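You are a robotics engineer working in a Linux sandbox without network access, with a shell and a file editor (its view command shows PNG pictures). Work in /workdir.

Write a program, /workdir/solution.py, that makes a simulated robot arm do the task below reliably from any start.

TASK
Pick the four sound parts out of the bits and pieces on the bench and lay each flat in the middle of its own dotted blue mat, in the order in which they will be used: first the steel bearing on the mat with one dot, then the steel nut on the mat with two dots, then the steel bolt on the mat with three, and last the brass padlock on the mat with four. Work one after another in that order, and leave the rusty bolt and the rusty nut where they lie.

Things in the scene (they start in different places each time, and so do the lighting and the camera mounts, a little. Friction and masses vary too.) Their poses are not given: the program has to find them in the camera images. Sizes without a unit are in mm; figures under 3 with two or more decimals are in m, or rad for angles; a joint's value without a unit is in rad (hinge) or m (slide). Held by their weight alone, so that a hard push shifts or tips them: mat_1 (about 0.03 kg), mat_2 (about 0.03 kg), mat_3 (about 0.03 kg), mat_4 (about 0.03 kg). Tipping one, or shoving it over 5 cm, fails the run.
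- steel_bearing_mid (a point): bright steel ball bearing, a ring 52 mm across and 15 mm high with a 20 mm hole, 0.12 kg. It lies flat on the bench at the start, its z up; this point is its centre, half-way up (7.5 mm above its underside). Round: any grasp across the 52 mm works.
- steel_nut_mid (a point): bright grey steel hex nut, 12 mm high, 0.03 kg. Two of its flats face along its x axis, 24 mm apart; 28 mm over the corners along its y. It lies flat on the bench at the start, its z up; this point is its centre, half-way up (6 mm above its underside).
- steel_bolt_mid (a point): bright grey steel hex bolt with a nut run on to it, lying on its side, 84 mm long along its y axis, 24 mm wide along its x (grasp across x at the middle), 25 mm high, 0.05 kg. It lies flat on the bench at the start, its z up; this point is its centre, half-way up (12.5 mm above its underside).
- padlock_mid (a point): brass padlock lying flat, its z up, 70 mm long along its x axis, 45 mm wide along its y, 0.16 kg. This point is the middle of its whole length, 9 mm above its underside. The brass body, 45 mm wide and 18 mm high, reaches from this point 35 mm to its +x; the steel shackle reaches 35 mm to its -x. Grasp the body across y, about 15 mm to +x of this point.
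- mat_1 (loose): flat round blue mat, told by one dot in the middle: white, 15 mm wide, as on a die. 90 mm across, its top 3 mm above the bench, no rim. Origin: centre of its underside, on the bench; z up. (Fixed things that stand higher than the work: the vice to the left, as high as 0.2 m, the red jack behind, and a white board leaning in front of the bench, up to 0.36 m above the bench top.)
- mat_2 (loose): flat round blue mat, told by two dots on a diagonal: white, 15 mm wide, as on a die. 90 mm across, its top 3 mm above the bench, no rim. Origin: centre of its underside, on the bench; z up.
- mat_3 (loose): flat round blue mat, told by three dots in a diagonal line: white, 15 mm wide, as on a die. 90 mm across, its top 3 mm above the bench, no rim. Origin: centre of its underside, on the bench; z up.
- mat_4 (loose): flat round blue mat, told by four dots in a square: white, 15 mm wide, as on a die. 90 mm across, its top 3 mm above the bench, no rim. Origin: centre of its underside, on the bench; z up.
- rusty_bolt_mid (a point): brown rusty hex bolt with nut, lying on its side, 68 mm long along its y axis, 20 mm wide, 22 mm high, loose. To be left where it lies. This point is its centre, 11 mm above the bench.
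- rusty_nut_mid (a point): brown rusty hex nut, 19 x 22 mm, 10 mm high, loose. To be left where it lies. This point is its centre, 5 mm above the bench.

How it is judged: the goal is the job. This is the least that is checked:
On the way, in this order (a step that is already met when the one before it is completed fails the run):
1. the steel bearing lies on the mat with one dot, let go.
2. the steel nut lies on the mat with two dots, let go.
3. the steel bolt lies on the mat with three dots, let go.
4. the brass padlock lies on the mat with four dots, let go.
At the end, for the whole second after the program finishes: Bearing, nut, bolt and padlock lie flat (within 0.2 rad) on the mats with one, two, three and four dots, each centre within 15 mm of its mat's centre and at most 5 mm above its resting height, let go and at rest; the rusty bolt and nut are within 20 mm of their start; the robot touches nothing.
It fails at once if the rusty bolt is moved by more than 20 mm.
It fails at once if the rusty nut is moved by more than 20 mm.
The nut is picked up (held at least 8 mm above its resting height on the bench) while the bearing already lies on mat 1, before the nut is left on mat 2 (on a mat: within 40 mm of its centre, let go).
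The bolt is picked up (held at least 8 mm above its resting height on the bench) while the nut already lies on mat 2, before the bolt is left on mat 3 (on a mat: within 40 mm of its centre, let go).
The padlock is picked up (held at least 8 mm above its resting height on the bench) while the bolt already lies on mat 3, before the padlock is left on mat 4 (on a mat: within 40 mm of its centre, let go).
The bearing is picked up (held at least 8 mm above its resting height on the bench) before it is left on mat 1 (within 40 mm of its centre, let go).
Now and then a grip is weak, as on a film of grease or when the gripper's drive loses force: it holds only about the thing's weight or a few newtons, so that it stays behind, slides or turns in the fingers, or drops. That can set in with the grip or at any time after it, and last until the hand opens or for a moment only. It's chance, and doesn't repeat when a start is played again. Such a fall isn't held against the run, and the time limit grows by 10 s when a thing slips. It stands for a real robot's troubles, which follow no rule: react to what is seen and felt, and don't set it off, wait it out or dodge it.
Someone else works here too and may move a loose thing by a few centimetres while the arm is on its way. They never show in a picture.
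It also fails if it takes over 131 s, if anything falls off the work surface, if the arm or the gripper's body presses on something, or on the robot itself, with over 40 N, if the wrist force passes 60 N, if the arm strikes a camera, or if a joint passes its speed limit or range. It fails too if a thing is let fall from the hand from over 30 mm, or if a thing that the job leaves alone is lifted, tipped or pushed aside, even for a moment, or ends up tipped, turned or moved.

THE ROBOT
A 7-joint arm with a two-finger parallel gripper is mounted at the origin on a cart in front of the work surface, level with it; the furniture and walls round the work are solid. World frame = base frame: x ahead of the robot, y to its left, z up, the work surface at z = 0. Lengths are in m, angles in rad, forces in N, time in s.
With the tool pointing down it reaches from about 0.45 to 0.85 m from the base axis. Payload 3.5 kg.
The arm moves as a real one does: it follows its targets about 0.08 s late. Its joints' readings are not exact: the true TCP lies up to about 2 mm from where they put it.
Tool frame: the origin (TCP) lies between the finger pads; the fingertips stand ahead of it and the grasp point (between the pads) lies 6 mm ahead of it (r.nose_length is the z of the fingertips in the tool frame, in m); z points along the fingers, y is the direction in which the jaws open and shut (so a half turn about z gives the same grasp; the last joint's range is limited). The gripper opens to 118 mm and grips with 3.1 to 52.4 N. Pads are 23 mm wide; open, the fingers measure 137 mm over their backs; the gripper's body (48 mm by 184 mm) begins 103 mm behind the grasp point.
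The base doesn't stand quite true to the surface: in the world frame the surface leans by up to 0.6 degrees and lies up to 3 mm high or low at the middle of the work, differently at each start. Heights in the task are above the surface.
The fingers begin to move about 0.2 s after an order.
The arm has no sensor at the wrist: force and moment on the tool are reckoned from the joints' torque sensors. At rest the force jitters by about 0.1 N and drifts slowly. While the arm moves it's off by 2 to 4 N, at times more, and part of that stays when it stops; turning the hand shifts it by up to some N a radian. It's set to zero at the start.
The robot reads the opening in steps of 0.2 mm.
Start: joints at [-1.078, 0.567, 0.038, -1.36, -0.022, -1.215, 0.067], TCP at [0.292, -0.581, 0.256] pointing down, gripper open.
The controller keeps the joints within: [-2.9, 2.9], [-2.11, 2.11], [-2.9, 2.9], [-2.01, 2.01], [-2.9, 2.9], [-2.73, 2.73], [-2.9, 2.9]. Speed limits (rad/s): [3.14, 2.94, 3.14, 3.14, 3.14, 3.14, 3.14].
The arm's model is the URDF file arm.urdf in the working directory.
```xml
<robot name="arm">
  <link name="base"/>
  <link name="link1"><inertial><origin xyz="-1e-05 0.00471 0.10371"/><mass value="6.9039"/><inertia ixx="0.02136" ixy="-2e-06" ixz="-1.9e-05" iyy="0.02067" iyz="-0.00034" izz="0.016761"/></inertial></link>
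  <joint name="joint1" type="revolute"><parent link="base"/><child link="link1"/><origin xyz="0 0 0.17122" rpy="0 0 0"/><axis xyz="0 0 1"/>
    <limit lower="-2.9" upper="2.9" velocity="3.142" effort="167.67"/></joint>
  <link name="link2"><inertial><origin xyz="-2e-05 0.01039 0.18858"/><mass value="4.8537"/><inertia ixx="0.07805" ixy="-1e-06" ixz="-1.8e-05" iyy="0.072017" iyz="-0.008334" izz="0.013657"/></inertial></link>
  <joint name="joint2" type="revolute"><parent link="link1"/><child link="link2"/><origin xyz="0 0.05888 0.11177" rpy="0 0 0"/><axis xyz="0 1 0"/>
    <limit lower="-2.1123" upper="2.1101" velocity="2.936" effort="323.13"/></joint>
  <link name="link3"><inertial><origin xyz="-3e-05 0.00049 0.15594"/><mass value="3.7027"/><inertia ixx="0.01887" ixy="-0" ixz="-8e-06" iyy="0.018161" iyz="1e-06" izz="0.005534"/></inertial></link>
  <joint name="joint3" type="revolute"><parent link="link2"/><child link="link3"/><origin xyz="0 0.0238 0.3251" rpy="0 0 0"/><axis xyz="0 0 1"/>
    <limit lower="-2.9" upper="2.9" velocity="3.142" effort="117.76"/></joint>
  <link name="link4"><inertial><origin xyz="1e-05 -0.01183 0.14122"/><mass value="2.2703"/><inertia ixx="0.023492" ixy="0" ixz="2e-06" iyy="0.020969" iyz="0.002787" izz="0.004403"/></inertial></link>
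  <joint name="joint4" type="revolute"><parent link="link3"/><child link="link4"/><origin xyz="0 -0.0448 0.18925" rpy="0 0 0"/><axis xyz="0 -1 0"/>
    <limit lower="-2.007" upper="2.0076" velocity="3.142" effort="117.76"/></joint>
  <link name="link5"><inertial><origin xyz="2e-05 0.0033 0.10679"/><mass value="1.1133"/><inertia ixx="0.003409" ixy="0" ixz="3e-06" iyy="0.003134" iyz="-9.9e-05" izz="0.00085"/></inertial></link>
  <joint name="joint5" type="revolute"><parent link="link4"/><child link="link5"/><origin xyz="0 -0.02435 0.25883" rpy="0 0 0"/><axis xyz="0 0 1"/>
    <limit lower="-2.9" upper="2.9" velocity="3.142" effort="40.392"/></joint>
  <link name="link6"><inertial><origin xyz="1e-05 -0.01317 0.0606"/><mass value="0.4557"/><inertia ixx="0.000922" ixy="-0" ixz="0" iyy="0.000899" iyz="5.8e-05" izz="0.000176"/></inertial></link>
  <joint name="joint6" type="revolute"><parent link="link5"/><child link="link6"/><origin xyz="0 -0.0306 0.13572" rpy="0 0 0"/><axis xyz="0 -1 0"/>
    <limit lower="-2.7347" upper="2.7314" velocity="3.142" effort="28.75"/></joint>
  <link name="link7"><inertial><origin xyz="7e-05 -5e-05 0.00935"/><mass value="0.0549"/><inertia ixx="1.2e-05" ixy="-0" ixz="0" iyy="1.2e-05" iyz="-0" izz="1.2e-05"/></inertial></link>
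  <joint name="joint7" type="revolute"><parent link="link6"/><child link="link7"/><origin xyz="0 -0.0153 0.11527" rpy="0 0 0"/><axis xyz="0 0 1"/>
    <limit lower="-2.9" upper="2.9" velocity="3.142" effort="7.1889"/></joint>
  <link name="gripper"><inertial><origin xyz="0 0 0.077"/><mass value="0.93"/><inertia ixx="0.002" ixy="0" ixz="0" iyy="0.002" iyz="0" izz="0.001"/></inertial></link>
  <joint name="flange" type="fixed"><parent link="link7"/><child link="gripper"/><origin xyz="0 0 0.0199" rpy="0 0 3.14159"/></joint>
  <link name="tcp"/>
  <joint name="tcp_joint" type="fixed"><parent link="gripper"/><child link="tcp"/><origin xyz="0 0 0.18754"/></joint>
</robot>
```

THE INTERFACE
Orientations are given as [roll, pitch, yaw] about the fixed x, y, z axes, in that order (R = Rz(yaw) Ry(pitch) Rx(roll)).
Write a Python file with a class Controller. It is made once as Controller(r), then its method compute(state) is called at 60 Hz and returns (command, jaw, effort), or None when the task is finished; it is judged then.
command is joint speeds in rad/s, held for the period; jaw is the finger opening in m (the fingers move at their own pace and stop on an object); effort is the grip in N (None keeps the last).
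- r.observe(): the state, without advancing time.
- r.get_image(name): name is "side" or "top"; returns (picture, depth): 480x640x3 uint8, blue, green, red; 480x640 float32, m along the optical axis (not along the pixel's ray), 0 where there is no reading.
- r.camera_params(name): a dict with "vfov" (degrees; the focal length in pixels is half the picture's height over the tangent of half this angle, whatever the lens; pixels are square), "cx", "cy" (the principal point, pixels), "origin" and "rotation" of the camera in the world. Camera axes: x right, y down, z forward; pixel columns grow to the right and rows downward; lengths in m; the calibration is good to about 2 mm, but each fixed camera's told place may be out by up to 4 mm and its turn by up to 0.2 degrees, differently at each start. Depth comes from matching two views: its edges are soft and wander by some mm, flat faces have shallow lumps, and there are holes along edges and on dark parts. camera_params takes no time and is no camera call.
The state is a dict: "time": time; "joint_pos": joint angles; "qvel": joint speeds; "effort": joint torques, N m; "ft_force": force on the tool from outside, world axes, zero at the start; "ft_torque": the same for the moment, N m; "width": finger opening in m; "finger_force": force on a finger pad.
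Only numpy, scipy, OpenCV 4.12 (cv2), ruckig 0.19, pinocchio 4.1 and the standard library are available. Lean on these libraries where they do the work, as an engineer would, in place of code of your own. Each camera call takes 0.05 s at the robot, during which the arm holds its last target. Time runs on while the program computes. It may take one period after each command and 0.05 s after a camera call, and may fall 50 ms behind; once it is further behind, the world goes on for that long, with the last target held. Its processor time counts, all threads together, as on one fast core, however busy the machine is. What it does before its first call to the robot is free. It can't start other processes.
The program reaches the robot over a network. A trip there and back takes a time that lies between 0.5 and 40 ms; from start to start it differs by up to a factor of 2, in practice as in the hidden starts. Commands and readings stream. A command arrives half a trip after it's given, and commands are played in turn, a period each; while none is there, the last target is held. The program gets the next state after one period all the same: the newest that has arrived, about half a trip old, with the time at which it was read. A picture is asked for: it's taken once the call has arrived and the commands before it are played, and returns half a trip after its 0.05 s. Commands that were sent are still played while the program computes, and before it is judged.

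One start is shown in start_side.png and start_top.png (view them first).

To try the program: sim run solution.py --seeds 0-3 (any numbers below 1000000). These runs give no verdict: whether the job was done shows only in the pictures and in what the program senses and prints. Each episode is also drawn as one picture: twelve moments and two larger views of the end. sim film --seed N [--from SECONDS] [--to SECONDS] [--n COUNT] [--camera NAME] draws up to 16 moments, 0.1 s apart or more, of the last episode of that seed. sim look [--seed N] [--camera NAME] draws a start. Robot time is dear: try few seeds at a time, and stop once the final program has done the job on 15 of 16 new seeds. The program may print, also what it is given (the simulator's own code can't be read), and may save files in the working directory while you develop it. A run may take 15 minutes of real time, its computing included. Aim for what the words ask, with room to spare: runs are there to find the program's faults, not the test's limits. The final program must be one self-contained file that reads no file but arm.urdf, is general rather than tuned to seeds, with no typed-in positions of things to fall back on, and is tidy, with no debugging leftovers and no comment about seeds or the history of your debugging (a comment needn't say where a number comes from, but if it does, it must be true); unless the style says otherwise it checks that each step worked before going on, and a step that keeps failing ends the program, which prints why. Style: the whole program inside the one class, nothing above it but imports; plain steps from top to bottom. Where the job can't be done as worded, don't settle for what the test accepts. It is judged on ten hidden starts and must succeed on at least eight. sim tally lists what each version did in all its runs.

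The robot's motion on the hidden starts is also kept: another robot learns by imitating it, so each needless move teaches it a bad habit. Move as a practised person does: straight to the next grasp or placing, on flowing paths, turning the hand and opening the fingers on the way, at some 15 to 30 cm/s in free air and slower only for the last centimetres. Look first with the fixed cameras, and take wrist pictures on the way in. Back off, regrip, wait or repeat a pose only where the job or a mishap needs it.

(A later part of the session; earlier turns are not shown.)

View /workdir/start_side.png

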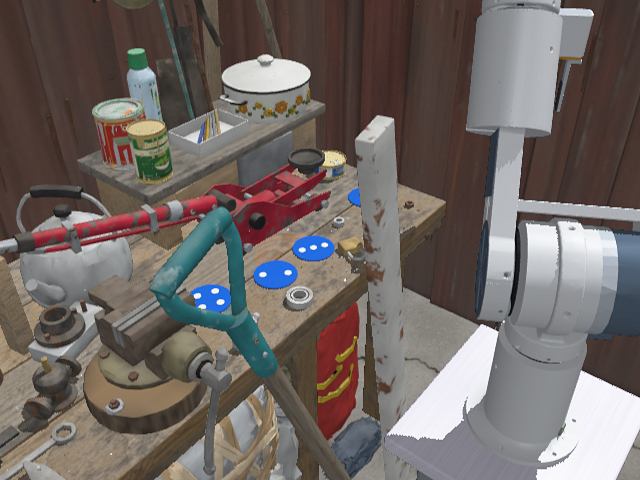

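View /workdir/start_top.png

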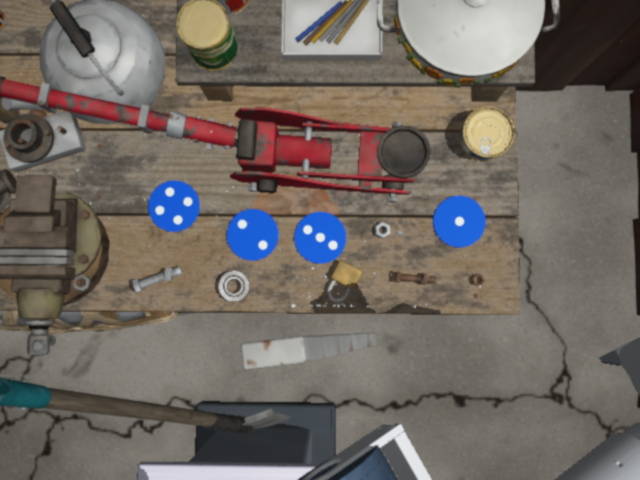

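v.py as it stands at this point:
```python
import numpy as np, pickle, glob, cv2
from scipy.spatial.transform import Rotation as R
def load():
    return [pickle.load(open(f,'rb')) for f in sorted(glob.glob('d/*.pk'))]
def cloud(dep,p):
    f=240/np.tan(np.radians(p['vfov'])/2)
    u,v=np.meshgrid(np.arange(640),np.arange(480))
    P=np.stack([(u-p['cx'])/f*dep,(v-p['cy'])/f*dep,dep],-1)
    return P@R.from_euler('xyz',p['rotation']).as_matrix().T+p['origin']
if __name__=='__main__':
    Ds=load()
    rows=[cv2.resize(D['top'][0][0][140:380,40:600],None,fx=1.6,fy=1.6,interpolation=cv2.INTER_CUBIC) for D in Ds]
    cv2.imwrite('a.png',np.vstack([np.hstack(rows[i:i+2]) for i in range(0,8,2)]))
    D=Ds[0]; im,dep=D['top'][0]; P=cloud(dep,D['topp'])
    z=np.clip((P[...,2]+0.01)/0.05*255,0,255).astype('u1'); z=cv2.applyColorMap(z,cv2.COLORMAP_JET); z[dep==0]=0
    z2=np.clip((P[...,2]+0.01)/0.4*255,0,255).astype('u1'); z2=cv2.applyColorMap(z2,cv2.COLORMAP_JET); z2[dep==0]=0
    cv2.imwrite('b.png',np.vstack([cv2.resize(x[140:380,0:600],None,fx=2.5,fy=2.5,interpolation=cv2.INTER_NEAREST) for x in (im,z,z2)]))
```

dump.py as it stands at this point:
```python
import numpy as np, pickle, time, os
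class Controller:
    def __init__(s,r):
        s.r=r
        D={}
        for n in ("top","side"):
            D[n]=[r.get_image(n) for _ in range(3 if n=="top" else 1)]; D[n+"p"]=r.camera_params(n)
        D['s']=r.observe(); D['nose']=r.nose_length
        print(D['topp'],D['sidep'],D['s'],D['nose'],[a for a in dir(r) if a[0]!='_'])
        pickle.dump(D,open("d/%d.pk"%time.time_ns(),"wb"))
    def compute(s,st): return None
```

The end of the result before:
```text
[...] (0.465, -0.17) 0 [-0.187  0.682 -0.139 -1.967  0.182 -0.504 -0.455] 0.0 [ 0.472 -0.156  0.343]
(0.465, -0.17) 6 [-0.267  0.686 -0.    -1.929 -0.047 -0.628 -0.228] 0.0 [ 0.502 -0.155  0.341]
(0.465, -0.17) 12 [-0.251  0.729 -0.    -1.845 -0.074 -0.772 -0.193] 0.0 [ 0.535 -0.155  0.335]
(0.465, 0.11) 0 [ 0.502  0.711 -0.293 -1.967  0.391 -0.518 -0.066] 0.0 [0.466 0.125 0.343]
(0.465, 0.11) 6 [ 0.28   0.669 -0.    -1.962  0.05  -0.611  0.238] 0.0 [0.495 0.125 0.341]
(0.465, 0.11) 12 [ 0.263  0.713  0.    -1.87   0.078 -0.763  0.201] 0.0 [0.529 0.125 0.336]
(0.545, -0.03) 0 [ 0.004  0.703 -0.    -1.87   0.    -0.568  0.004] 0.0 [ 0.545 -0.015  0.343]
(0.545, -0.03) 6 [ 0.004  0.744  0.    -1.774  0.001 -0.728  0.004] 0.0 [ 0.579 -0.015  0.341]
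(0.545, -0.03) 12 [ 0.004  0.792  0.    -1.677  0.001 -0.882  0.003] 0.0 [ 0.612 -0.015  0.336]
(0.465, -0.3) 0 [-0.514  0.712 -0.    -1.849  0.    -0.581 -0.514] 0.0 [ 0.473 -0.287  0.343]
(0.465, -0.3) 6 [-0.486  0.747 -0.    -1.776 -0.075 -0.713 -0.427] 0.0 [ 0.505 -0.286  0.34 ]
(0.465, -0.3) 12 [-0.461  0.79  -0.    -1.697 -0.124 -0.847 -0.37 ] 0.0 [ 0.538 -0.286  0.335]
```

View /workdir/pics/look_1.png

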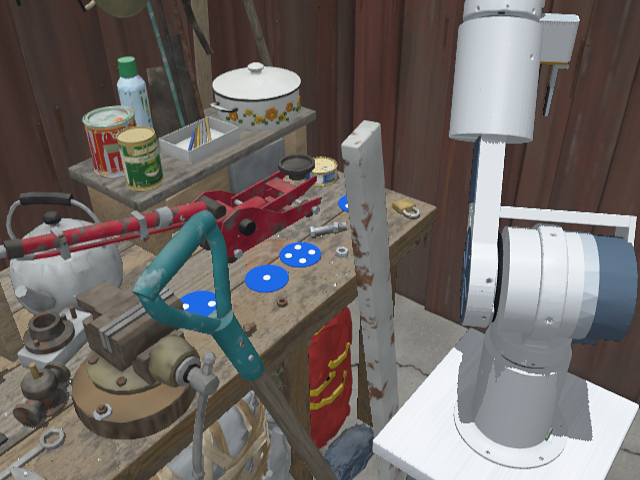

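```bash
cd /workdir; mkdir -p s; cat > survey.py <<'E'
import numpy as np, pinocchio as pin, pickle
from scipy.spatial.transform import Rotation as R
class Controller:
    def __init__(s,r):
        s.r=r; s.m=pin.buildModelFromUrdf('arm.urdf');s.d=s.m.createData();s.f=s.m.getFrameId('tcp')
        s.q=r.observe()['joint_pos'].copy(); s.g=s.run(); s.D=[];s.L=[]; s.jaw=.118
    def fk(s,q):
        pin.framesForwardKinematics(s.m,s.d,q);return s.d.oMf[s.f].copy()
    def go(s,p,yaw,T):
        M=s.fk(s.q);R1=(R.from_euler('z',yaw)*R.from_euler('x',np.pi)).as_matrix();w=pin.log3(R1@M.rotation.T)
        for t in np.linspace(0,1,int(T*60)):
            a=t**3*(10-15*t+6*t*t);q=s.q.copy()
            for _ in range(3):
                N=s.fk(q);e=np.r_[M.translation+(p-M.translation)*a-N.translation,pin.log3(pin.exp3(w*a)@M.rotation@N.rotation.T)]
                J=pin.computeFrameJacobian(s.m,s.d,q,s.f,pin.LOCAL_WORLD_ALIGNED);k=[0,1,3,4,5,6];q[k]+=np.linalg.solve(J[:,k],e)
            v=(q-s.q)*60;s.q=q;yield v
        for _ in range(15): yield np.zeros(7)
        s.D.append({n:[s.r.get_image(n)] for n in('top','side')}|{n+'p':s.r.camera_params(n) for n in('top','side')}|{'s':s.r.observe()})
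    def run(s):
        yield from s.go(np.array([.53,-.4,.15]),0,2.5)
        s.jaw=.04
        yield from s.go(np.array([.53,-.25,.08]),0,1.5)
        yield from s.go(np.array([.53,-.1,.07]),0,1.5)
        s.jaw=0
        yield from s.go(np.array([.53,.05,.07]),0,1.5)
        s.jaw=.04
        yield from s.go(np.array([.53,.05,.15]),1.57,2)
        pickle.dump((s.D,s.L),open('s/survey.pk','wb'))
    def compute(s,st):
        s.L.append((st,s.q,s.jaw))
        v=next(s.g,None)
        return None if v is None else (v,s.jaw,20)
E
sim run survey.py --seeds 0; python3 -c "
from v import *
D,L=pickle.load(open('s/survey.pk','rb'))
cv2.imwrite('a.png',np.vstack([np.hstack([d['top'][0][0],d['side'][0][0]]) for d in D]))
for st,q,j in L[::8]: print('%.2f'%st['time'],j,'%.4f %.1f'%(st['width'],st['finger_force']),st['ft_force'].round(1),np.abs(q-st['joint_pos']).max().round(4))
"
```

View /workdir/a.png

```text
seed 0: ran (12.3 s)
  peaks (forces smoothed over 0.04 s; joint_speed as a share of its limit): {'wrist_N': 0.91, 'joint_speed': 0.47}
seed 0 drawn, picture: /workdir/pics/film_9_0.png
1 run
0.00 0.118 0.1180 0.0 [0. 0. 0.] 0.0
0.12 0.118 0.1180 0.0 [ 0. -0.  0.] 0.0006
0.26 0.118 0.1180 0.0 [-0.   0.1 -0. ] 0.0052
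0.39 0.118 0.1180 0.0 [-0.9 -0.8  0.7] 0.0103
0.53 0.118 0.1180 0.0 [-1.8 -1.  -0.5] 0.017
0.66 0.118 0.1180 0.0 [-1.5 -0.4  0.5] 0.0242
0.79 0.118 0.1180 0.0 [-2.1  0.6  0.1] 0.031
0.93 0.118 0.1180 0.0 [-1.8 -0.6 -0.6] 0.037
1.06 0.118 0.1180 0.0 [-2.8 -0.3  0.1] 0.0416
1.19 0.118 0.1180 0.0 [-2.9  0.3 -0.2] 0.0444
1.32 0.118 0.1180 0.0 [-4.1 -0.6  0.2] 0.0454
1.46 0.118 0.1180 0.0 [-3.2 -1.1 -0.2] 0.0444
1.59 0.118 0.1180 0.0 [-4.3 -0.2 -0.1] 0.0414
1.73 0.118 0.1180 0.0 [-4.9 -0.9 -0.8] 0.0366
1.86 0.118 0.1180 0.0 [-4.7 -1.4 -0.1] 0.0303
1.99 0.118 0.1180 0.0 [-4.8 -0.7 -0.9] 0.0229
2.12 0.118 0.1180 0.0 [-6.1 -1.4 -1.7] 0.0151
2.26 0.118 0.1180 0.0 [-6.6 -1.4 -0.5] 0.008
2.39 0.118 0.1180 0.0 [-6.4 -1.6 -1.2] 0.0026
2.52 0.118 0.1180 0.0 [-6.2 -1.9 -1. ] 0.0013
2.66 0.118 0.1180 0.0 [-6.  -1.8 -1. ] 0.0012
2.94 0.04 0.1180 0.0 [-5.9 -1.8 -1.1] 0.0012
3.08 0.04 0.1180 0.0 [-6.  -1.9 -1.1] 0.0048
3.21 0.04 0.1054 0.0 [-5.6 -3.  -0.2] 0.0211
3.34 0.04 0.0758 0.0 [-5.5 -2.6 -0.2] 0.0302
3.48 0.04 0.0464 0.0 [-6.2 -2.   0.6] 0.0352
3.61 0.04 0.0403 0.0 [-5.4 -3.2 -1.4] 0.0385
3.74 0.04 0.0400 0.0 [-5.7 -1.7 -0.7] 0.0367
3.88 0.04 0.0400 0.0 [-5.6 -2.2 -0.4] 0.0308
4.01 0.04 0.0400 0.0 [-5.3 -1.3 -0.1] 0.0222
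4.14 0.04 0.0400 0.0 [-4.8 -1.7 -0.1] 0.0128
4.28 0.04 0.0400 0.0 [-4.2 -2.  -0.5] 0.0051
4.41 0.04 0.0400 0.0 [-5.3 -2.3 -1.6] 0.001
4.54 0.04 0.0400 0.0 [-5.2 -2.5 -1.2] 0.0007
4.83 0.04 0.0400 0.0 [-5.3 -2.5 -1.3] 0.0008
4.96 0.04 0.0400 0.0 [-5.3 -2.4 -1.3] 0.0024
5.09 0.04 0.0400 0.0 [-5.1 -2.9 -0.8] 0.0094
5.22 0.04 0.0400 0.0 [-5.4 -3.3  0.4] 0.0174
5.36 0.04 0.0400 0.0 [-5.3 -2.5 -0.2] 0.0243
5.49 0.04 0.0400 0.0 [-4.8 -3.2 -0.7] 0.0289
5.62 0.04 0.0400 0.0 [-5.2 -2.2 -1.3] 0.0311
5.76 0.04 0.0400 0.0 [-5.2 -1.4 -0.7] 0.0293
5.89 0.04 0.0400 0.0 [-4.3 -2.5 -0.7] 0.0235
6.03 0.04 0.0400 0.0 [-5.5 -1.1 -0.8] 0.0151
6.16 0.04 0.0400 0.0 [-5.1 -1.3 -1.2] 0.0065
6.29 0.04 0.0400 0.0 [-4.5 -2.1 -1.1] 0.0008
6.42 0.04 0.0400 0.0 [-4.6 -2.3 -1. ] 0.0008
6.71 0 0.0400 0.0 [-4.6 -2.1 -1. ] 0.0008
6.84 0 0.0400 0.0 [-4.6 -2.1 -1. ] 0.0016
6.97 0 0.0336 0.0 [-5.  -2.4 -0.8] 0.0097
7.11 0 0.0066 0.0 [-5.6 -2.3 -0.5] 0.0189
7.24 0 0.0005 0.0 [-3.9 -2.2 -1.6] 0.0268
7.38 0 0.0005 0.0 [-5.1 -2.8 -0.2] 0.0319
7.51 0 0.0005 0.0 [-4.4 -1.4 -0.3] 0.0336
7.64 0 0.0005 0.0 [-4.4 -1.7 -0.9] 0.0314
7.78 0 0.0005 0.0 [-4.4 -1.  -0.8] 0.0252
7.91 0 0.0005 0.0 [-4.1 -1.7 -0.4] 0.0165
8.04 0 0.0005 0.0 [-4.4 -1.5 -0.2] 0.0075
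8.18 0 0.0005 0.0 [-5.  -1.8 -0.5] 0.0042
8.31 0 0.0005 0.0 [-5.9 -2.1  0.3] 0.0041
8.44 0 0.0005 0.0 [-5.8 -2.   0.3] 0.0025
8.72 0.04 0.0005 0.0 [-5.4 -1.9  0.3] 0.0031
8.86 0.04 0.0042 0.0 [-5.4 -1.8  0.5] 0.02
8.99 0.04 0.0310 0.0 [-5.5 -2.3  0.4] 0.0443
9.12 0.04 0.0394 0.0 [-5.8 -2.3 -0.8] 0.0733
9.26 0.04 0.0400 0.0 [-5.9 -2.4 -0.1] 0.1011
9.39 0.04 0.0400 0.0 [-6.1 -2.5 -2.2] 0.1238
9.53 0.04 0.0400 0.0 [-5.6 -4.1 -1.8] 0.1385
9.66 0.04 0.0400 0.0 [-6.5 -5.9 -1.2] 0.1436
9.79 0.04 0.0400 0.0 [-6.2 -5.8 -1.4] 0.1384
9.93 0.04 0.0400 0.0 [-5.5 -7.   0.2] 0.1237
10.06 0.04 0.0400 0.0 [-4.9 -6.2 -1. ] 0.101
10.19 0.04 0.0400 0.0 [-4.6 -7.8 -1.2] 0.0732
10.32 0.04 0.0400 0.0 [-4.2 -8.  -0.7] 0.0442
10.46 0.04 0.0400 0.0 [-4.  -7.4 -1.7] 0.019
10.59 0.04 0.0400 0.0 [-4.2 -7.6 -1.1] 0.0038
10.72 0.04 0.0400 0.0 [-4.1 -8.1 -0.7] 0.0021
```

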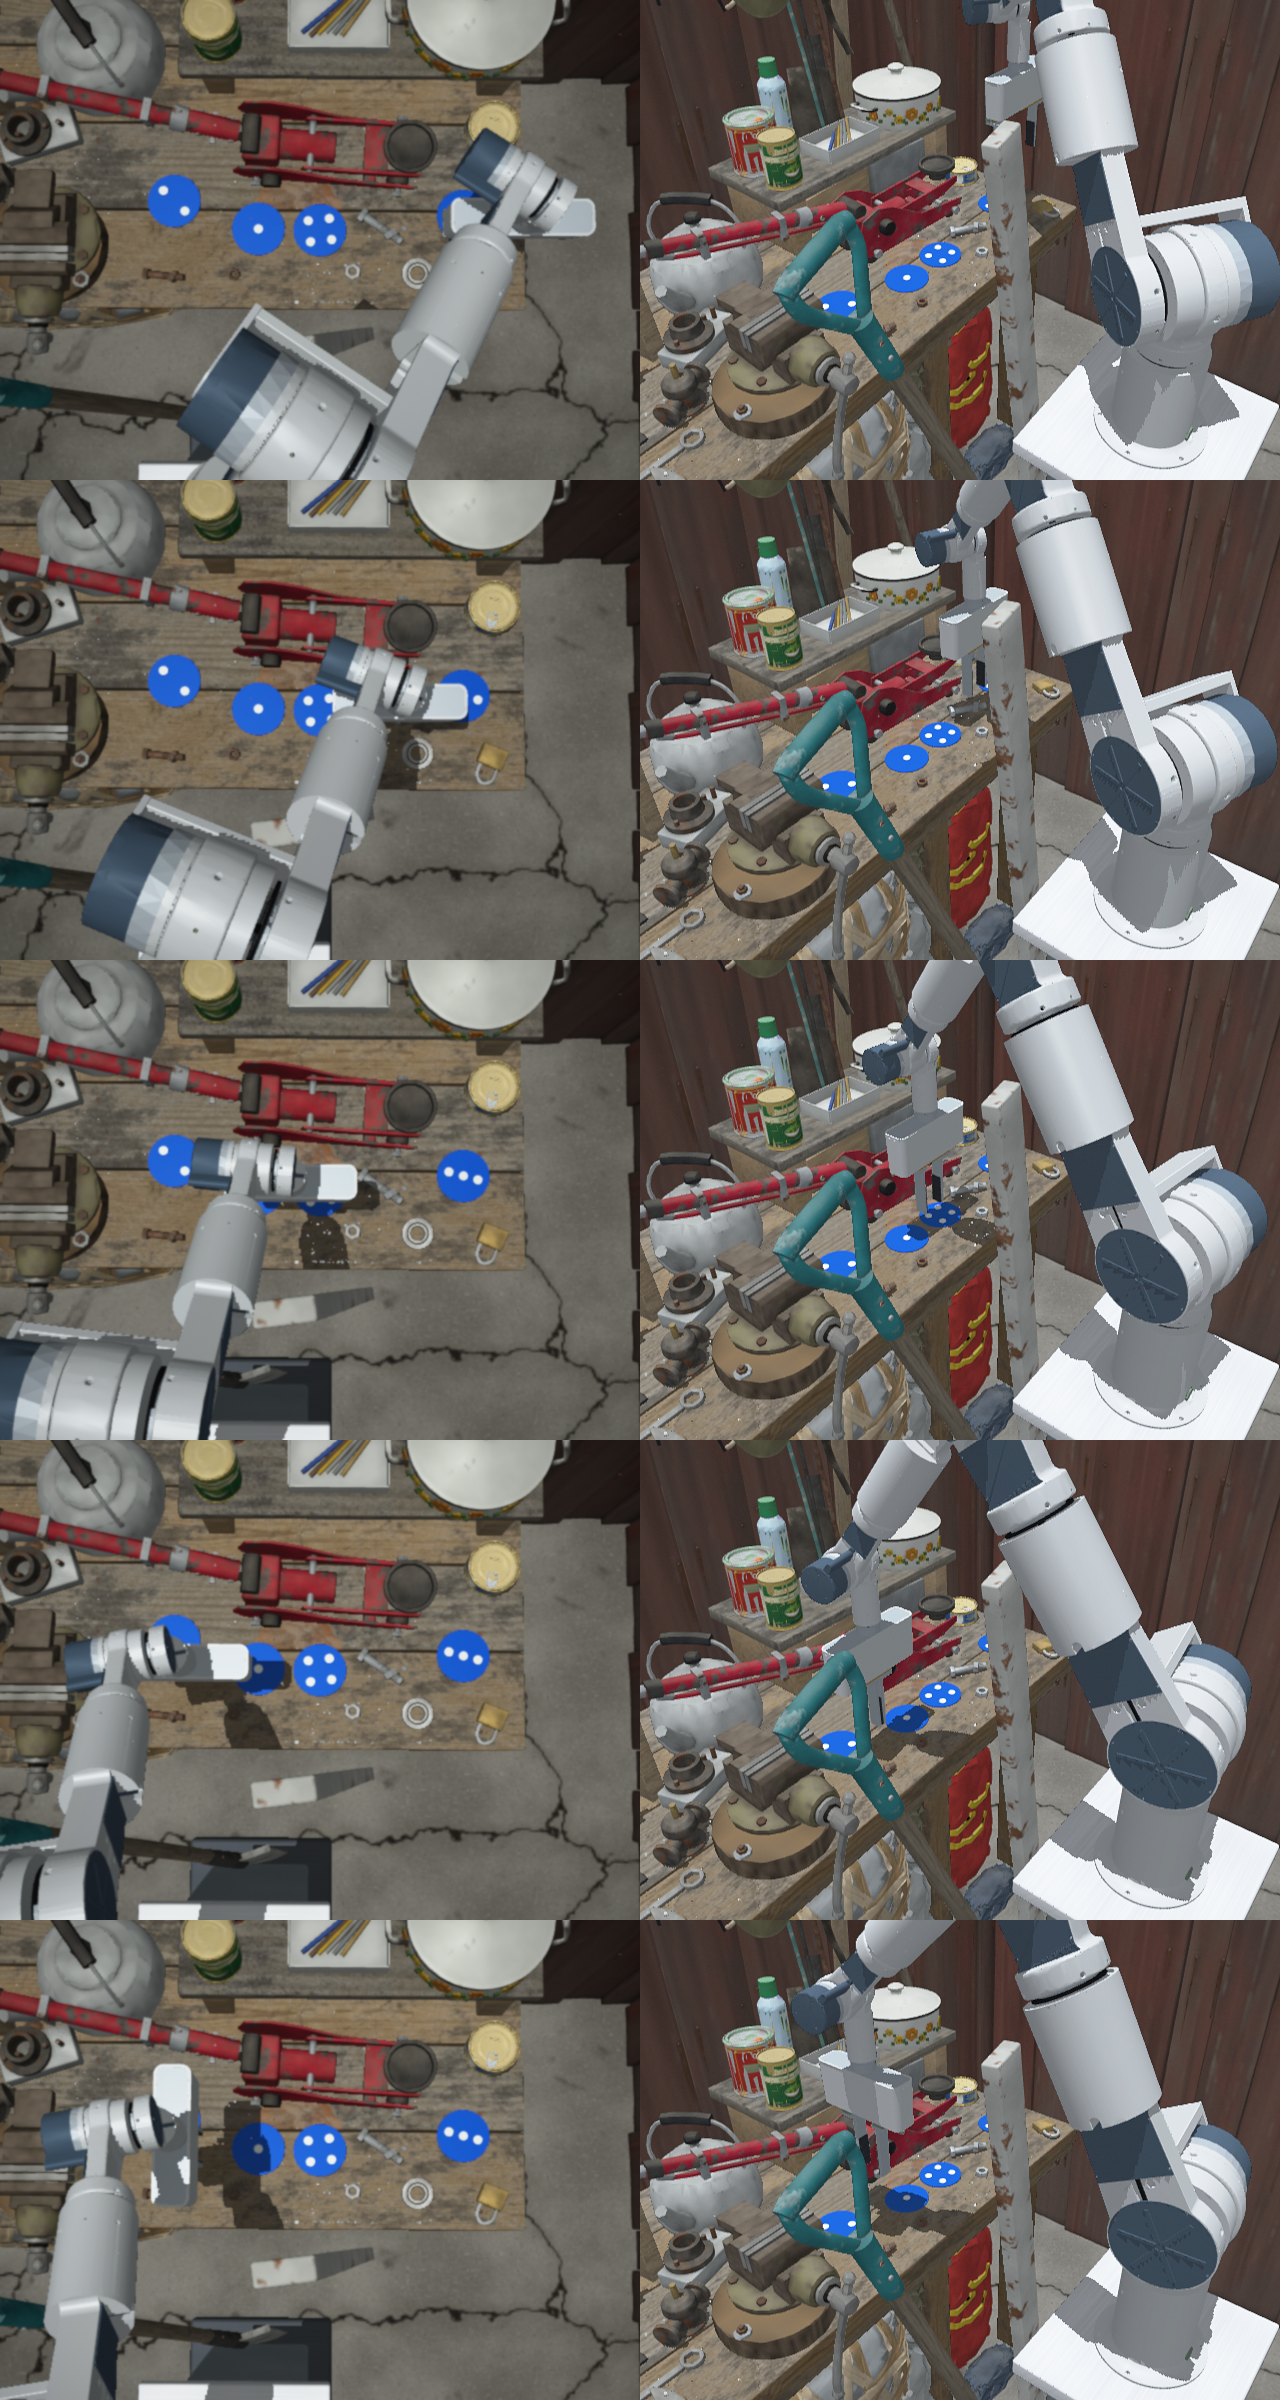

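```bash
cd /workdir; sim run dump.py --seeds 8-23 >/dev/null; cat > h.py <<'E'
from v import *
import pinocchio as pin
m=pin.buildModelFromUrdf('arm.urdf');d=m.createData();f=m.getFrameId('tcp')
D,L=pickle.load(open('s/survey.pk','rb'))
ims=[]
for fr in ('tcp',5,4):
  A=np.zeros((2,600,400,3),'u1')
  for e in D:
    pin.framesForwardKinematics(m,d,e['s']['joint_pos']);M=d.oMf[f] if fr=='tcp' else d.oMi[fr]
    for n,c in(('top',(0,255,0)),('side',(0,128,255))):
        dep=e[n][0][1];k=np.ones((5,5),'u1');ok=(cv2.dilate(dep,k)-cv2.erode(dep,k)<.03)&(dep>0)
        P=(cloud(dep,e[n+'p'])[ok]-M.translation)@M.rotation
        z0={'tcp':-.45,5:-.35,4:-.2}[fr]
        P=P[(abs(P[:,:2])<.19).all(1)&(P[:,2]>z0)&(P[:,2]<z0+.59)]
        for a in(0,1):A[a,((P[:,2]-z0)*1000).astype(int),(P[:,a]*1000+200).astype(int)]=c
  for a in A:
    a[:,::50]=90;a[::50]=90;a[:,200]=255;a[int(-z0*1000)]=255
  ims.append(np.hstack(A))
cv2.imwrite('a.png',np.vstack(ims))
def rect(im,p,z,res=.001):
    f=240/np.tan(np.radians(p['vfov'])/2);K=np.array([[f,0,p['cx']],[0,f,p['cy']],[0,0,1]])
    H=K@R.from_euler('xyz',p['rotation']).as_matrix().T@np.c_[[0,-res,0],[-res,0,0],np.array([.64,.2,z])-p['origin']]
    return cv2.warpPerspective(im,H,(int(.7/res),int(.24/res)),flags=cv2.WARP_INVERSE_MAP|cv2.INTER_CUBIC)
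Ds=load()
cv2.imwrite('b.png',np.vstack([np.hstack([rect(D['top'][0][0],D['topp'],.012,.0011) for D in Ds[i:i+3]]) for i in range(0,24,3)]))
r=rect(Ds[5]['top'][0][0],Ds[5]['topp'],.012,.0004);g=r.copy();r[::25,::25]=(0,0,255)
b,gg,rr=cv2.split(g.astype(float));s=b+gg+rr
cv2.imwrite('c.png',np.vstack([r[150:],np.dstack([np.clip((rr-gg)/s*1800,0,255)[150:]]*3),np.dstack([np.clip((gg-b)/s*1000,0,255)[150:]]*3)]).astype('u1'))
E
python3 h.py
```

View /workdir/a.png

View /workdir/b.png

View /workdir/c.png

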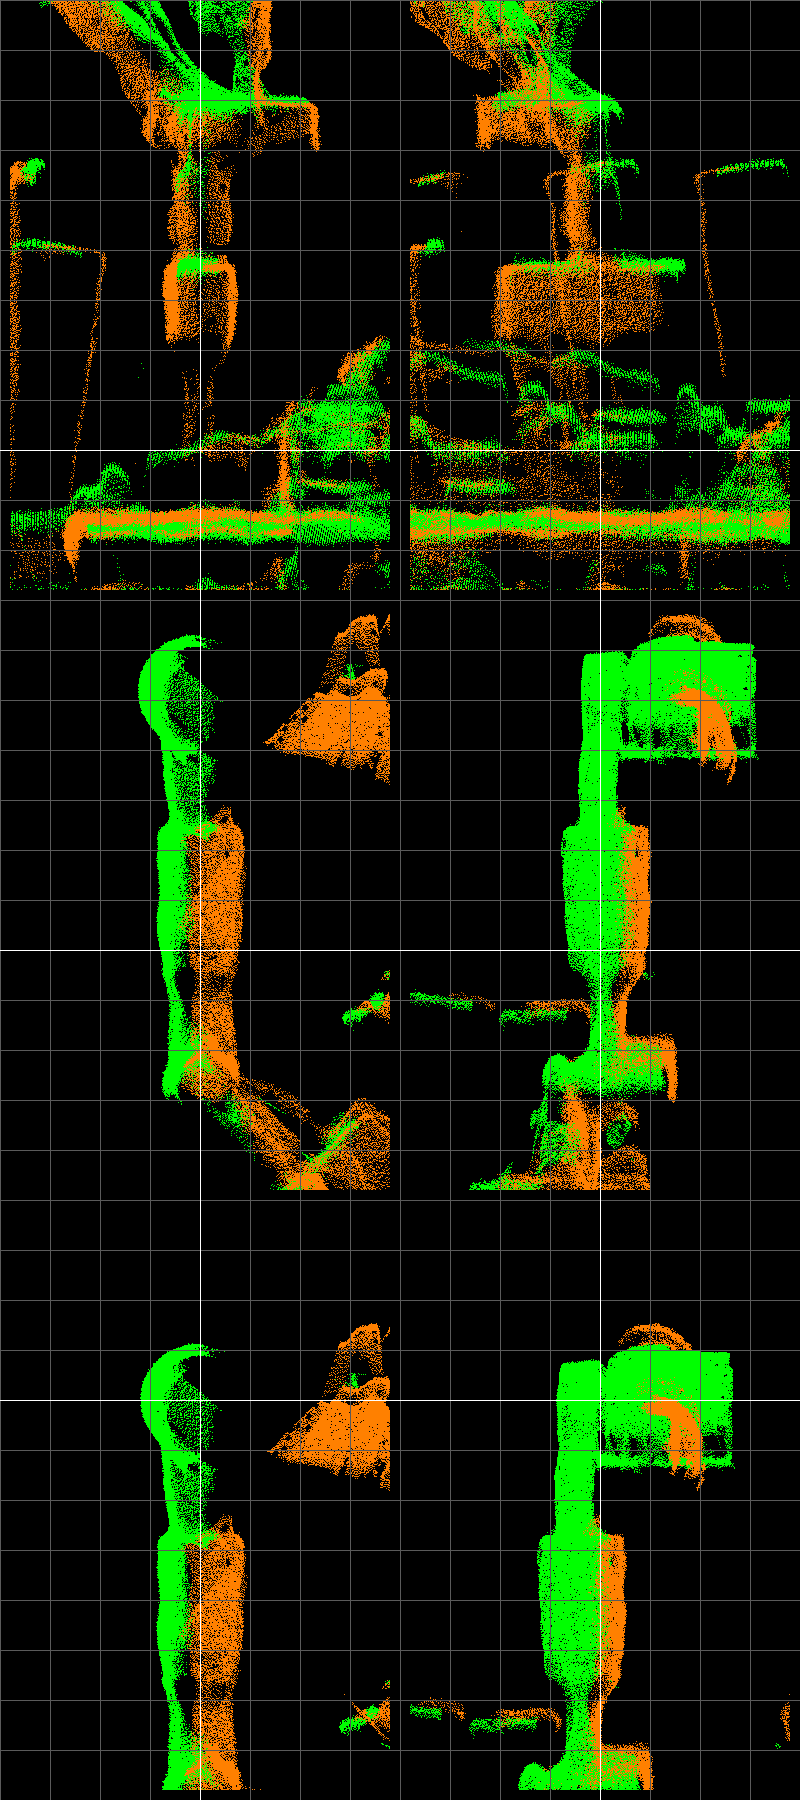

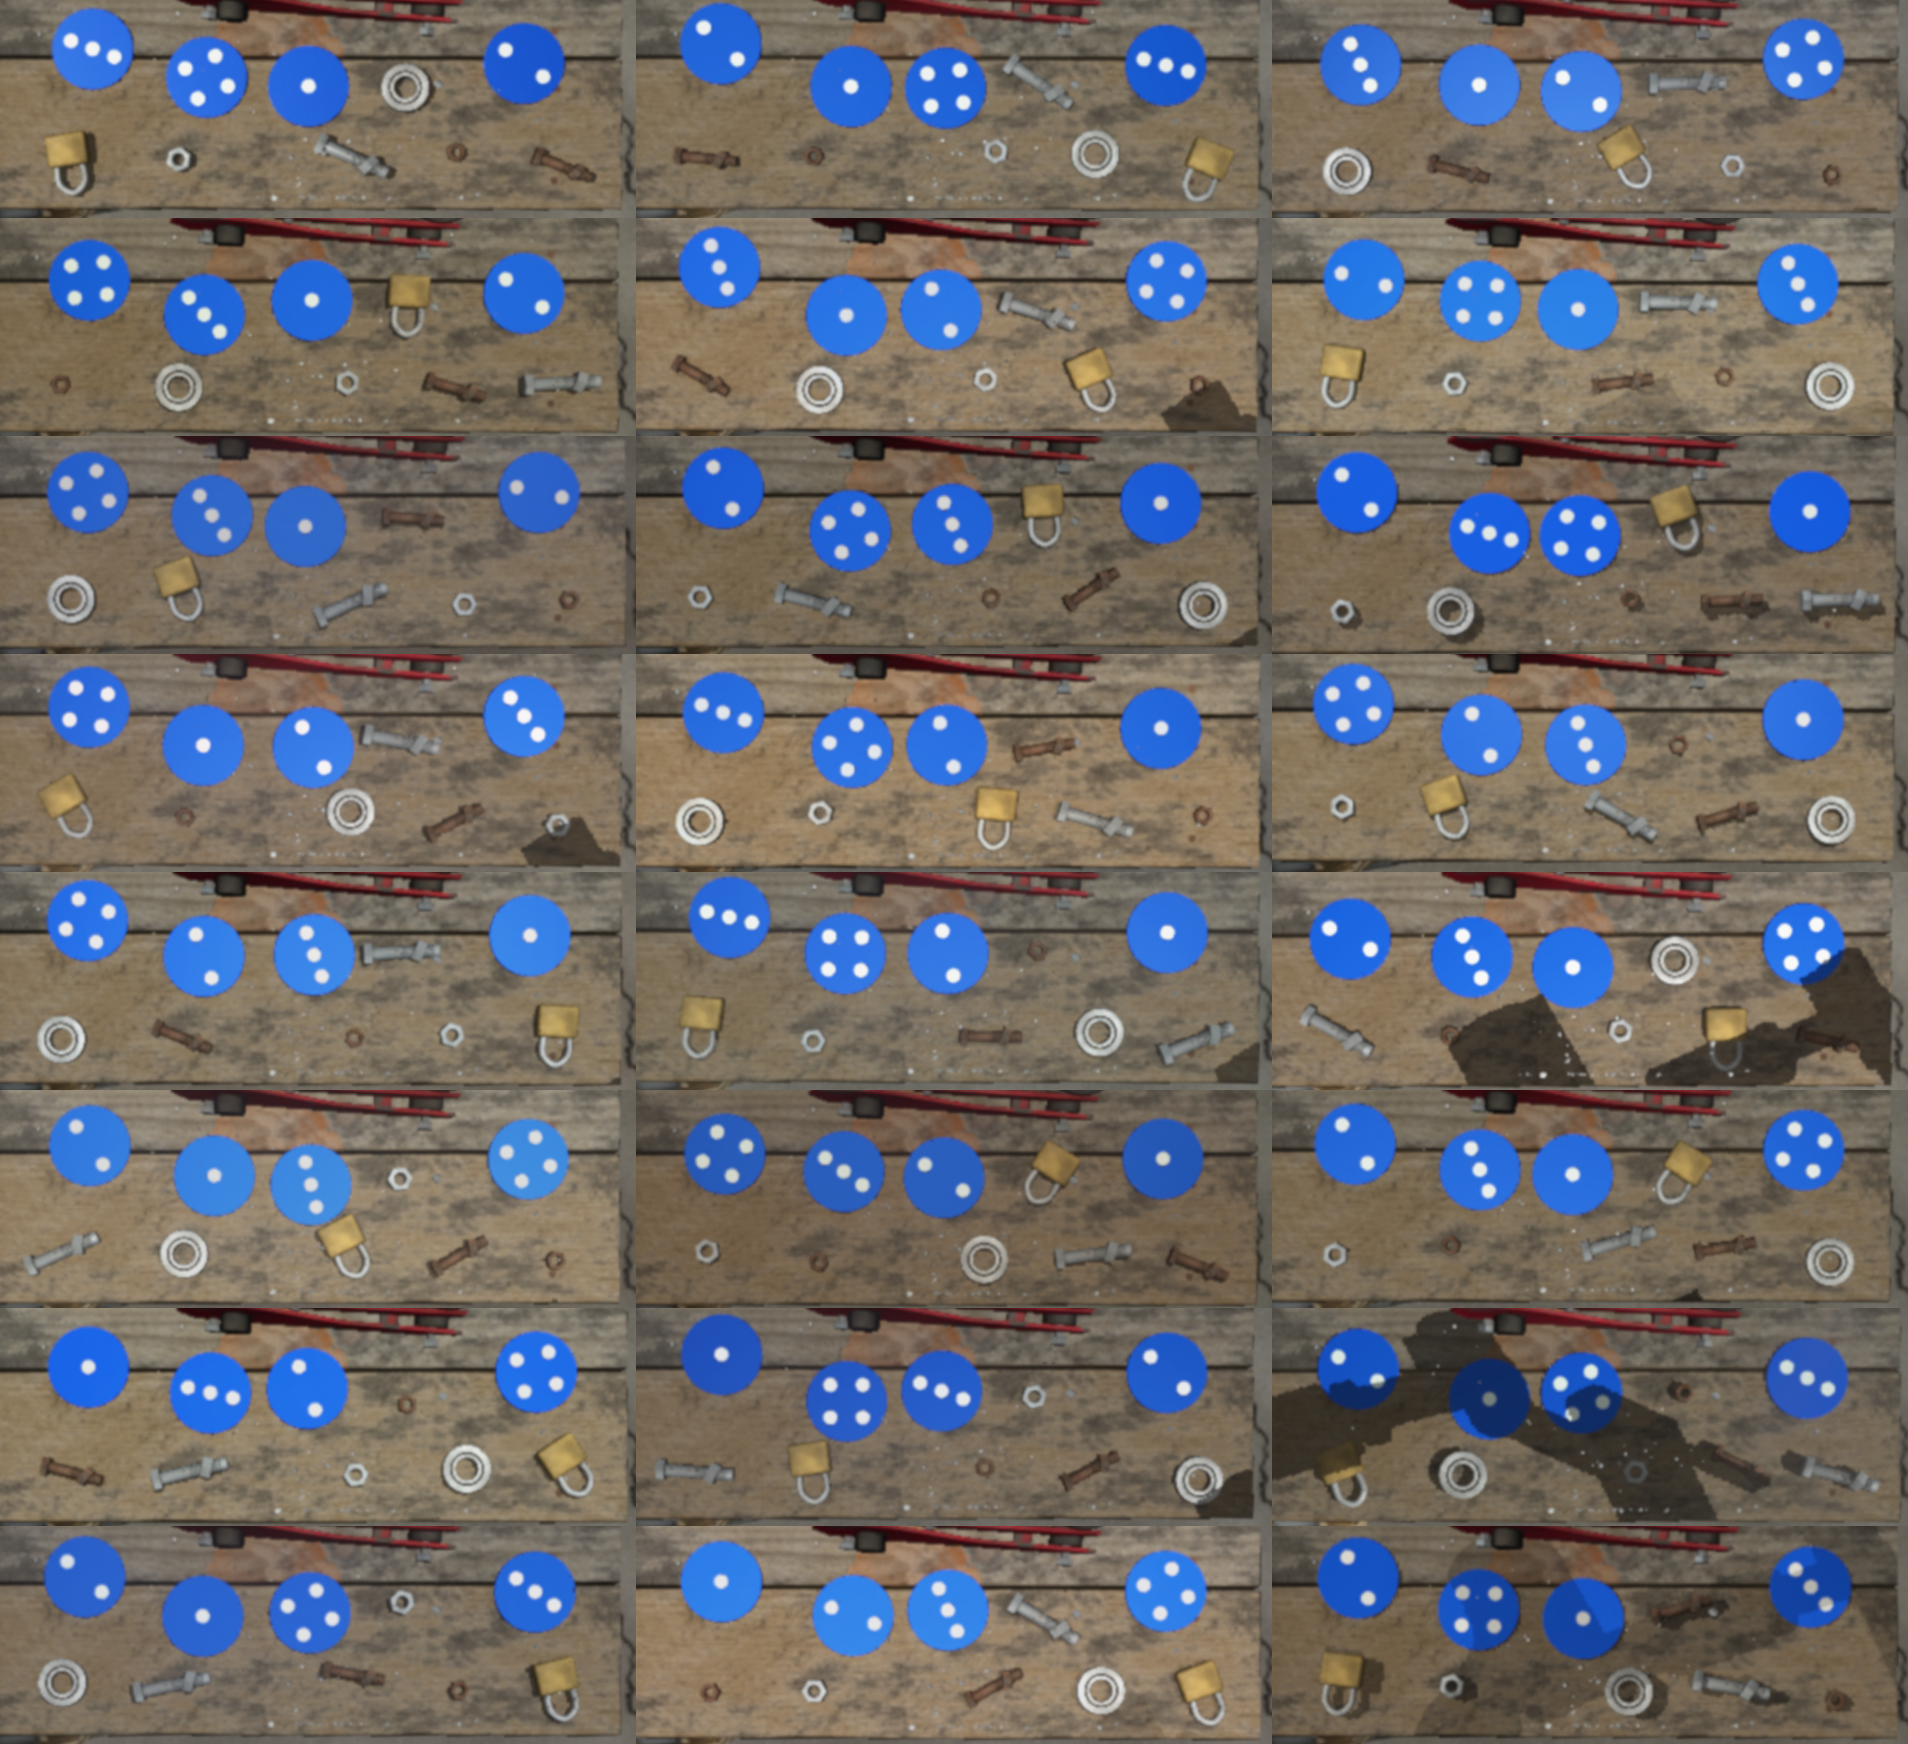

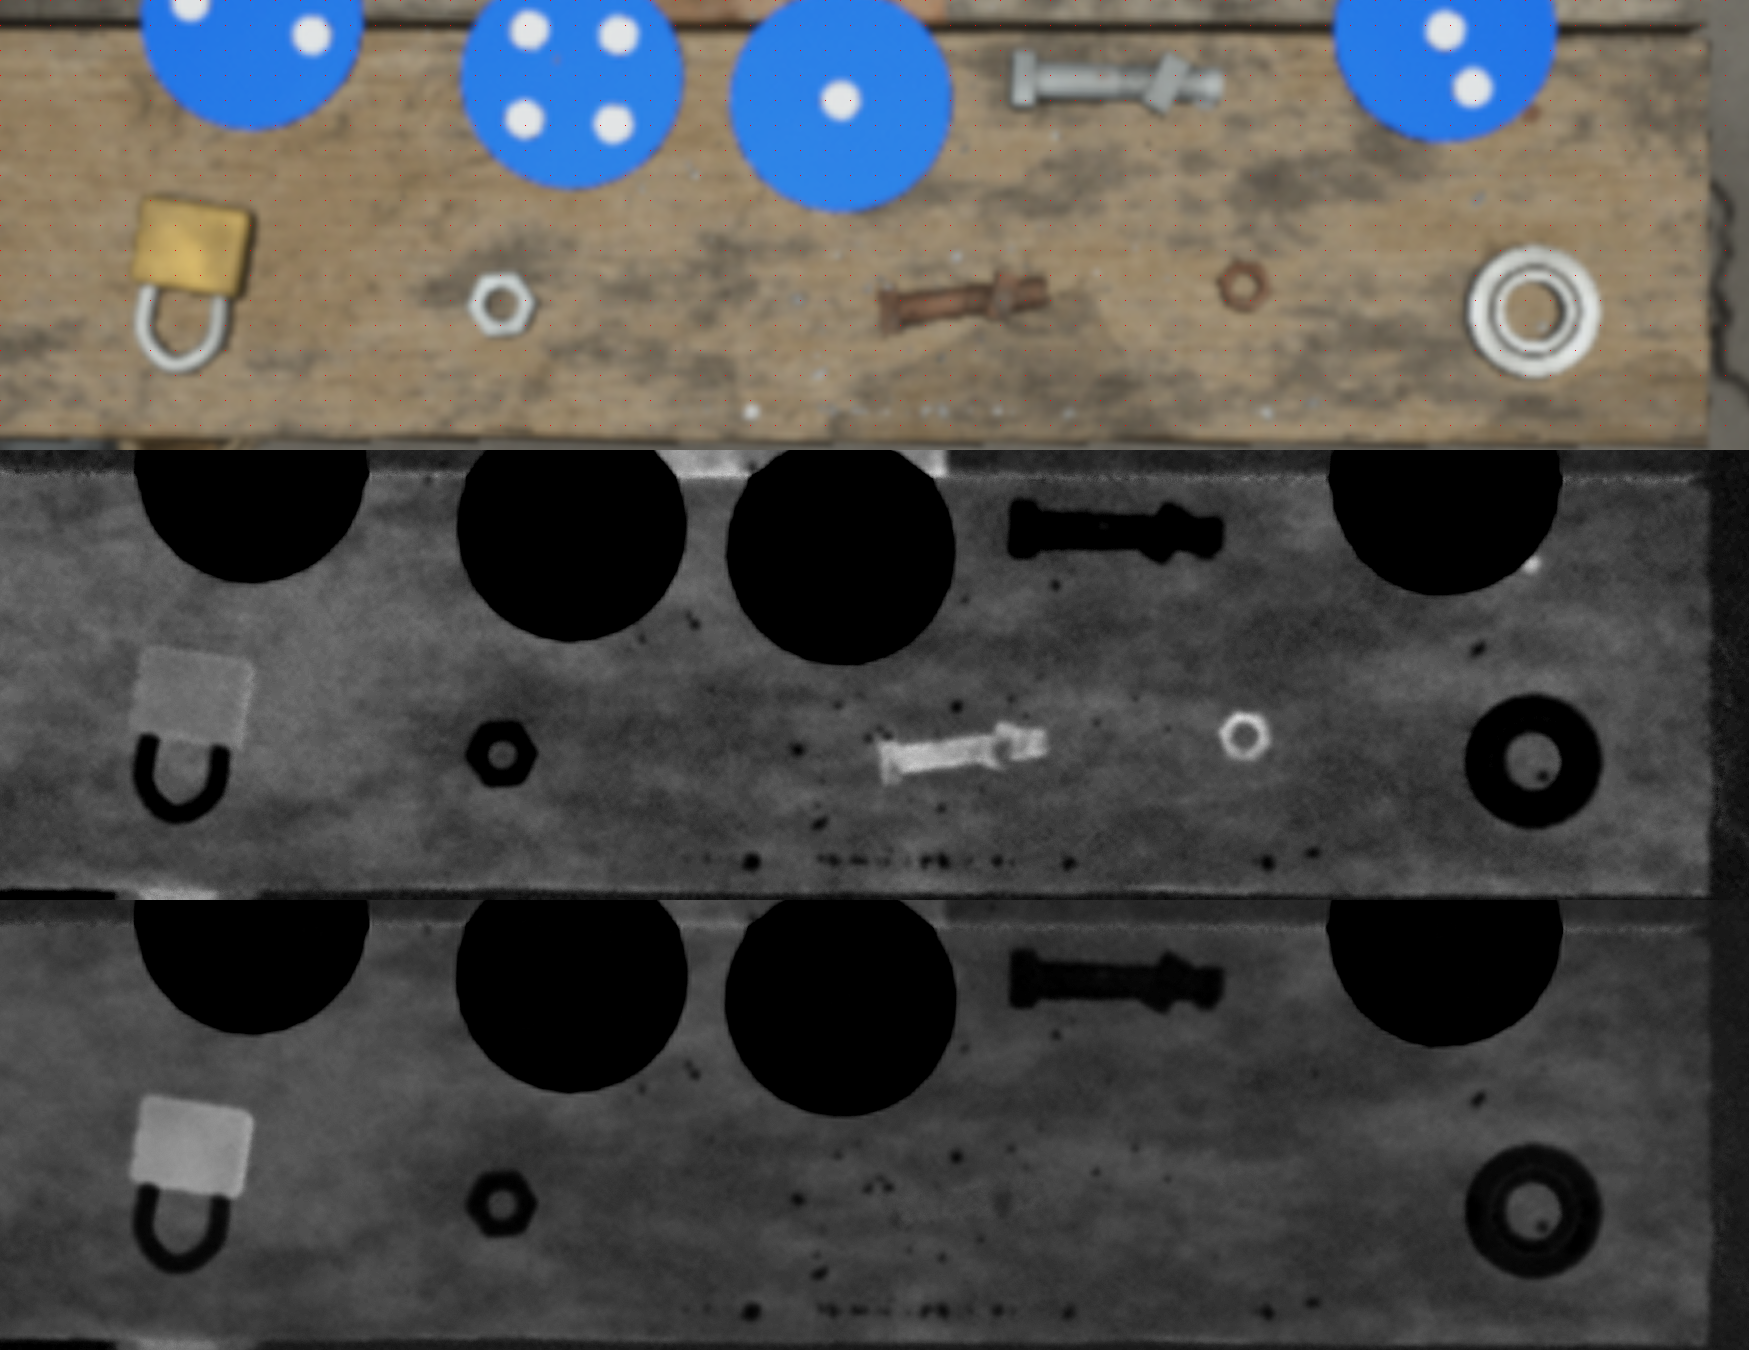

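```bash
cd /workdir; cat > c.py <<'E'
from v import *
np.set_printoptions(precision=3,suppress=True,linewidth=170)
for D in load():
    im,dep=D['top'][0];p=D['topp'];P=cloud(dep,p);b,g,r=cv2.split(cv2.GaussianBlur(im,(3,3),0).astype('f4')+1);s=b+g+r
    w=(r-b)/s;gb=(g-b)/s;rg=(r-g)/s
    k=(dep>0)&(abs(P[...,2])<.04)&(P[...,0]>.43)&(P[...,0]<.6)&(P[...,1]<.17)&(P[...,1]>-.47)
    st=k&(abs(w)<.06)&(s>400); be=k&(w>.03); rear=be&(P[...,0]>.58)
    # board
    top=(dep>0)&(P[...,2]>.33)&(P[...,2]<.39)&(abs(P[...,0]-.36)<.05)&(abs(P[...,1]+.1)<.1)
    Q=cloud(np.full(dep.shape,np.median(dep[top])),p)
    n,l=cv2.connectedComponents(((s>.85*np.median(s[top]))&(cv2.dilate(top.astype('u1'),np.ones((15,15)))>0)).astype('u1'));wh=l==np.bincount(l[top&(l>0)]).argmax()
    d2=np.where(dep>0,dep,9).astype('f4');d2=np.where(dep>0,dep,cv2.erode(d2,np.ones((7,7))));P2=cloud(d2,p)
    t2=(P2[...,2]>.11)&(P2[...,2]<.39)&(abs(P2[...,0]-.36)<.05)&(abs(P2[...,1]+.1)<.13)
    print('w steel %.3f bench'%np.median(w[st]),np.percentile(w[be],[5,50]),'rear %.3f'%np.median(w[rear]),'mat %.2f'%np.median(w[k&(w<-.15)]),'gb',np.percentile(gb[be],[50,95,99.3]),'rg',np.percentile(rg[be],[50,90,99.3]),'board x %.3f %.3f %.3f'%(Q[wh][:,0].max(),P[top][:,0].max(),P2[t2][:,0].max()),'y %.3f'%P2[t2][:,1].min())
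E
python3 c.py
```

```text
w steel 0.009 bench [0.065 0.108] rear 0.070 mat -0.48 gb [0.064 0.084 0.143] rg [0.044 0.058 0.092] board x 0.380 0.378 0.382 y -0.173
w steel 0.004 bench [0.059 0.099] rear 0.066 mat -0.51 gb [0.06  0.08  0.139] rg [0.039 0.053 0.088] board x 0.380 0.375 0.379 y -0.178
w steel -0.002 bench [0.053 0.094] rear 0.059 mat -0.40 gb [0.053 0.074 0.132] rg [0.041 0.055 0.09 ] board x 0.375 0.369 0.374 y -0.174
w steel 0.019 bench [0.072 0.117] rear 0.082 mat -0.51 gb [0.071 0.092 0.149] rg [0.046 0.061 0.097] board x 0.378 0.373 0.377 y -0.152
w steel 0.009 bench [0.069 0.113] rear 0.081 mat -0.47 gb [0.064 0.086 0.144] rg [0.049 0.065 0.103] board x 0.377 0.378 0.387 y -0.172
w steel 0.004 bench [0.056 0.099] rear 0.064 mat -0.46 gb [0.061 0.082 0.142] rg [0.039 0.054 0.089] board x 0.377 0.375 0.379 y -0.170
w steel -0.002 bench [0.046 0.085] rear 0.050 mat -0.43 gb [0.046 0.067 0.122] rg [0.038 0.052 0.083] board x 0.381 0.373 0.377 y -0.179
w steel 0.002 bench [0.06  0.102] rear 0.070 mat -0.52 gb [0.06  0.081 0.141] rg [0.042 0.057 0.093] board x 0.376 0.377 0.381 y -0.174
w steel -0.001 bench [0.057 0.101] rear 0.069 mat -0.57 gb [0.057 0.079 0.137] rg [0.043 0.058 0.096] board x 0.373 0.369 0.375 y -0.173
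w steel 0.009 bench [0.058 0.096] rear 0.066 mat -0.43 gb [0.051 0.071 0.129] rg [0.044 0.058 0.09 ] board x 0.380 0.373 0.377 y -0.170
w steel 0.018 bench [0.078 0.123] rear 0.089 mat -0.48 gb [0.07  0.091 0.147] rg [0.053 0.068 0.105] board x 0.378 0.374 0.380 y -0.174
w steel 0.007 bench [0.064 0.105] rear 0.071 mat -0.44 gb [0.062 0.084 0.143] rg [0.042 0.056 0.091] board x 0.386 0.382 0.387 y -0.170
w steel 0.000 bench [0.053 0.094] rear 0.057 mat -0.42 gb [0.057 0.079 0.138] rg [0.037 0.051 0.083] board x 0.374 0.367 0.372 y -0.168
w steel -0.001 bench [0.046 0.084] rear 0.049 mat -0.44 gb [0.051 0.072 0.132] rg [0.032 0.045 0.071] board x 0.381 0.378 0.383 y -0.173
w steel 0.009 bench [0.063 0.105] rear 0.073 mat -0.50 gb [0.059 0.08  0.138] rg [0.046 0.062 0.098] board x 0.374 0.368 0.373 y -0.167
w steel 0.009 bench [0.056 0.096] rear 0.063 mat -0.38 gb [0.056 0.075 0.128] rg [0.039 0.052 0.084] board x 0.376 0.372 0.377 y -0.175
w steel 0.021 bench [0.067 0.118] rear 0.084 mat -0.45 gb [0.063 0.082 0.141] rg [0.054 0.068 0.098] board x 0.374 0.373 0.377 y -0.173
w steel 0.009 bench [0.065 0.106] rear 0.070 mat -0.48 gb [0.063 0.085 0.142] rg [0.043 0.057 0.089] board x 0.375 0.371 0.377 y -0.164
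w steel 0.004 bench [0.058 0.099] rear 0.063 mat -0.53 gb [0.062 0.085 0.143] rg [0.037 0.051 0.085] board x 0.377 0.371 0.375 y -0.172
w steel 0.002 bench [0.058 0.096] rear 0.063 mat -0.48 gb [0.054 0.072 0.125] rg [0.042 0.055 0.088] board x 0.377 0.372 0.377 y -0.165
w steel 0.004 bench [0.053 0.092] rear 0.062 mat -0.52 gb [0.055 0.079 0.136] rg [0.037 0.052 0.084] board x 0.375 0.374 0.379 y -0.175
w steel -0.004 bench [0.048 0.085] rear 0.053 mat -0.46 gb [0.048 0.066 0.136] rg [0.037 0.049 0.081] board x 0.383 0.378 0.382 y -0.168
w steel 0.009 bench [0.066 0.109] rear 0.074 mat -0.43 gb [0.06  0.081 0.139] rg [0.049 0.064 0.099] board x 0.378 0.374 0.378 y -0.174
w steel 0.013 bench [0.07  0.115] rear 0.080 mat -0.57 gb [0.066 0.087 0.146] rg [0.049 0.065 0.1  ] board x 0.376 0.371 0.375 y -0.175
```

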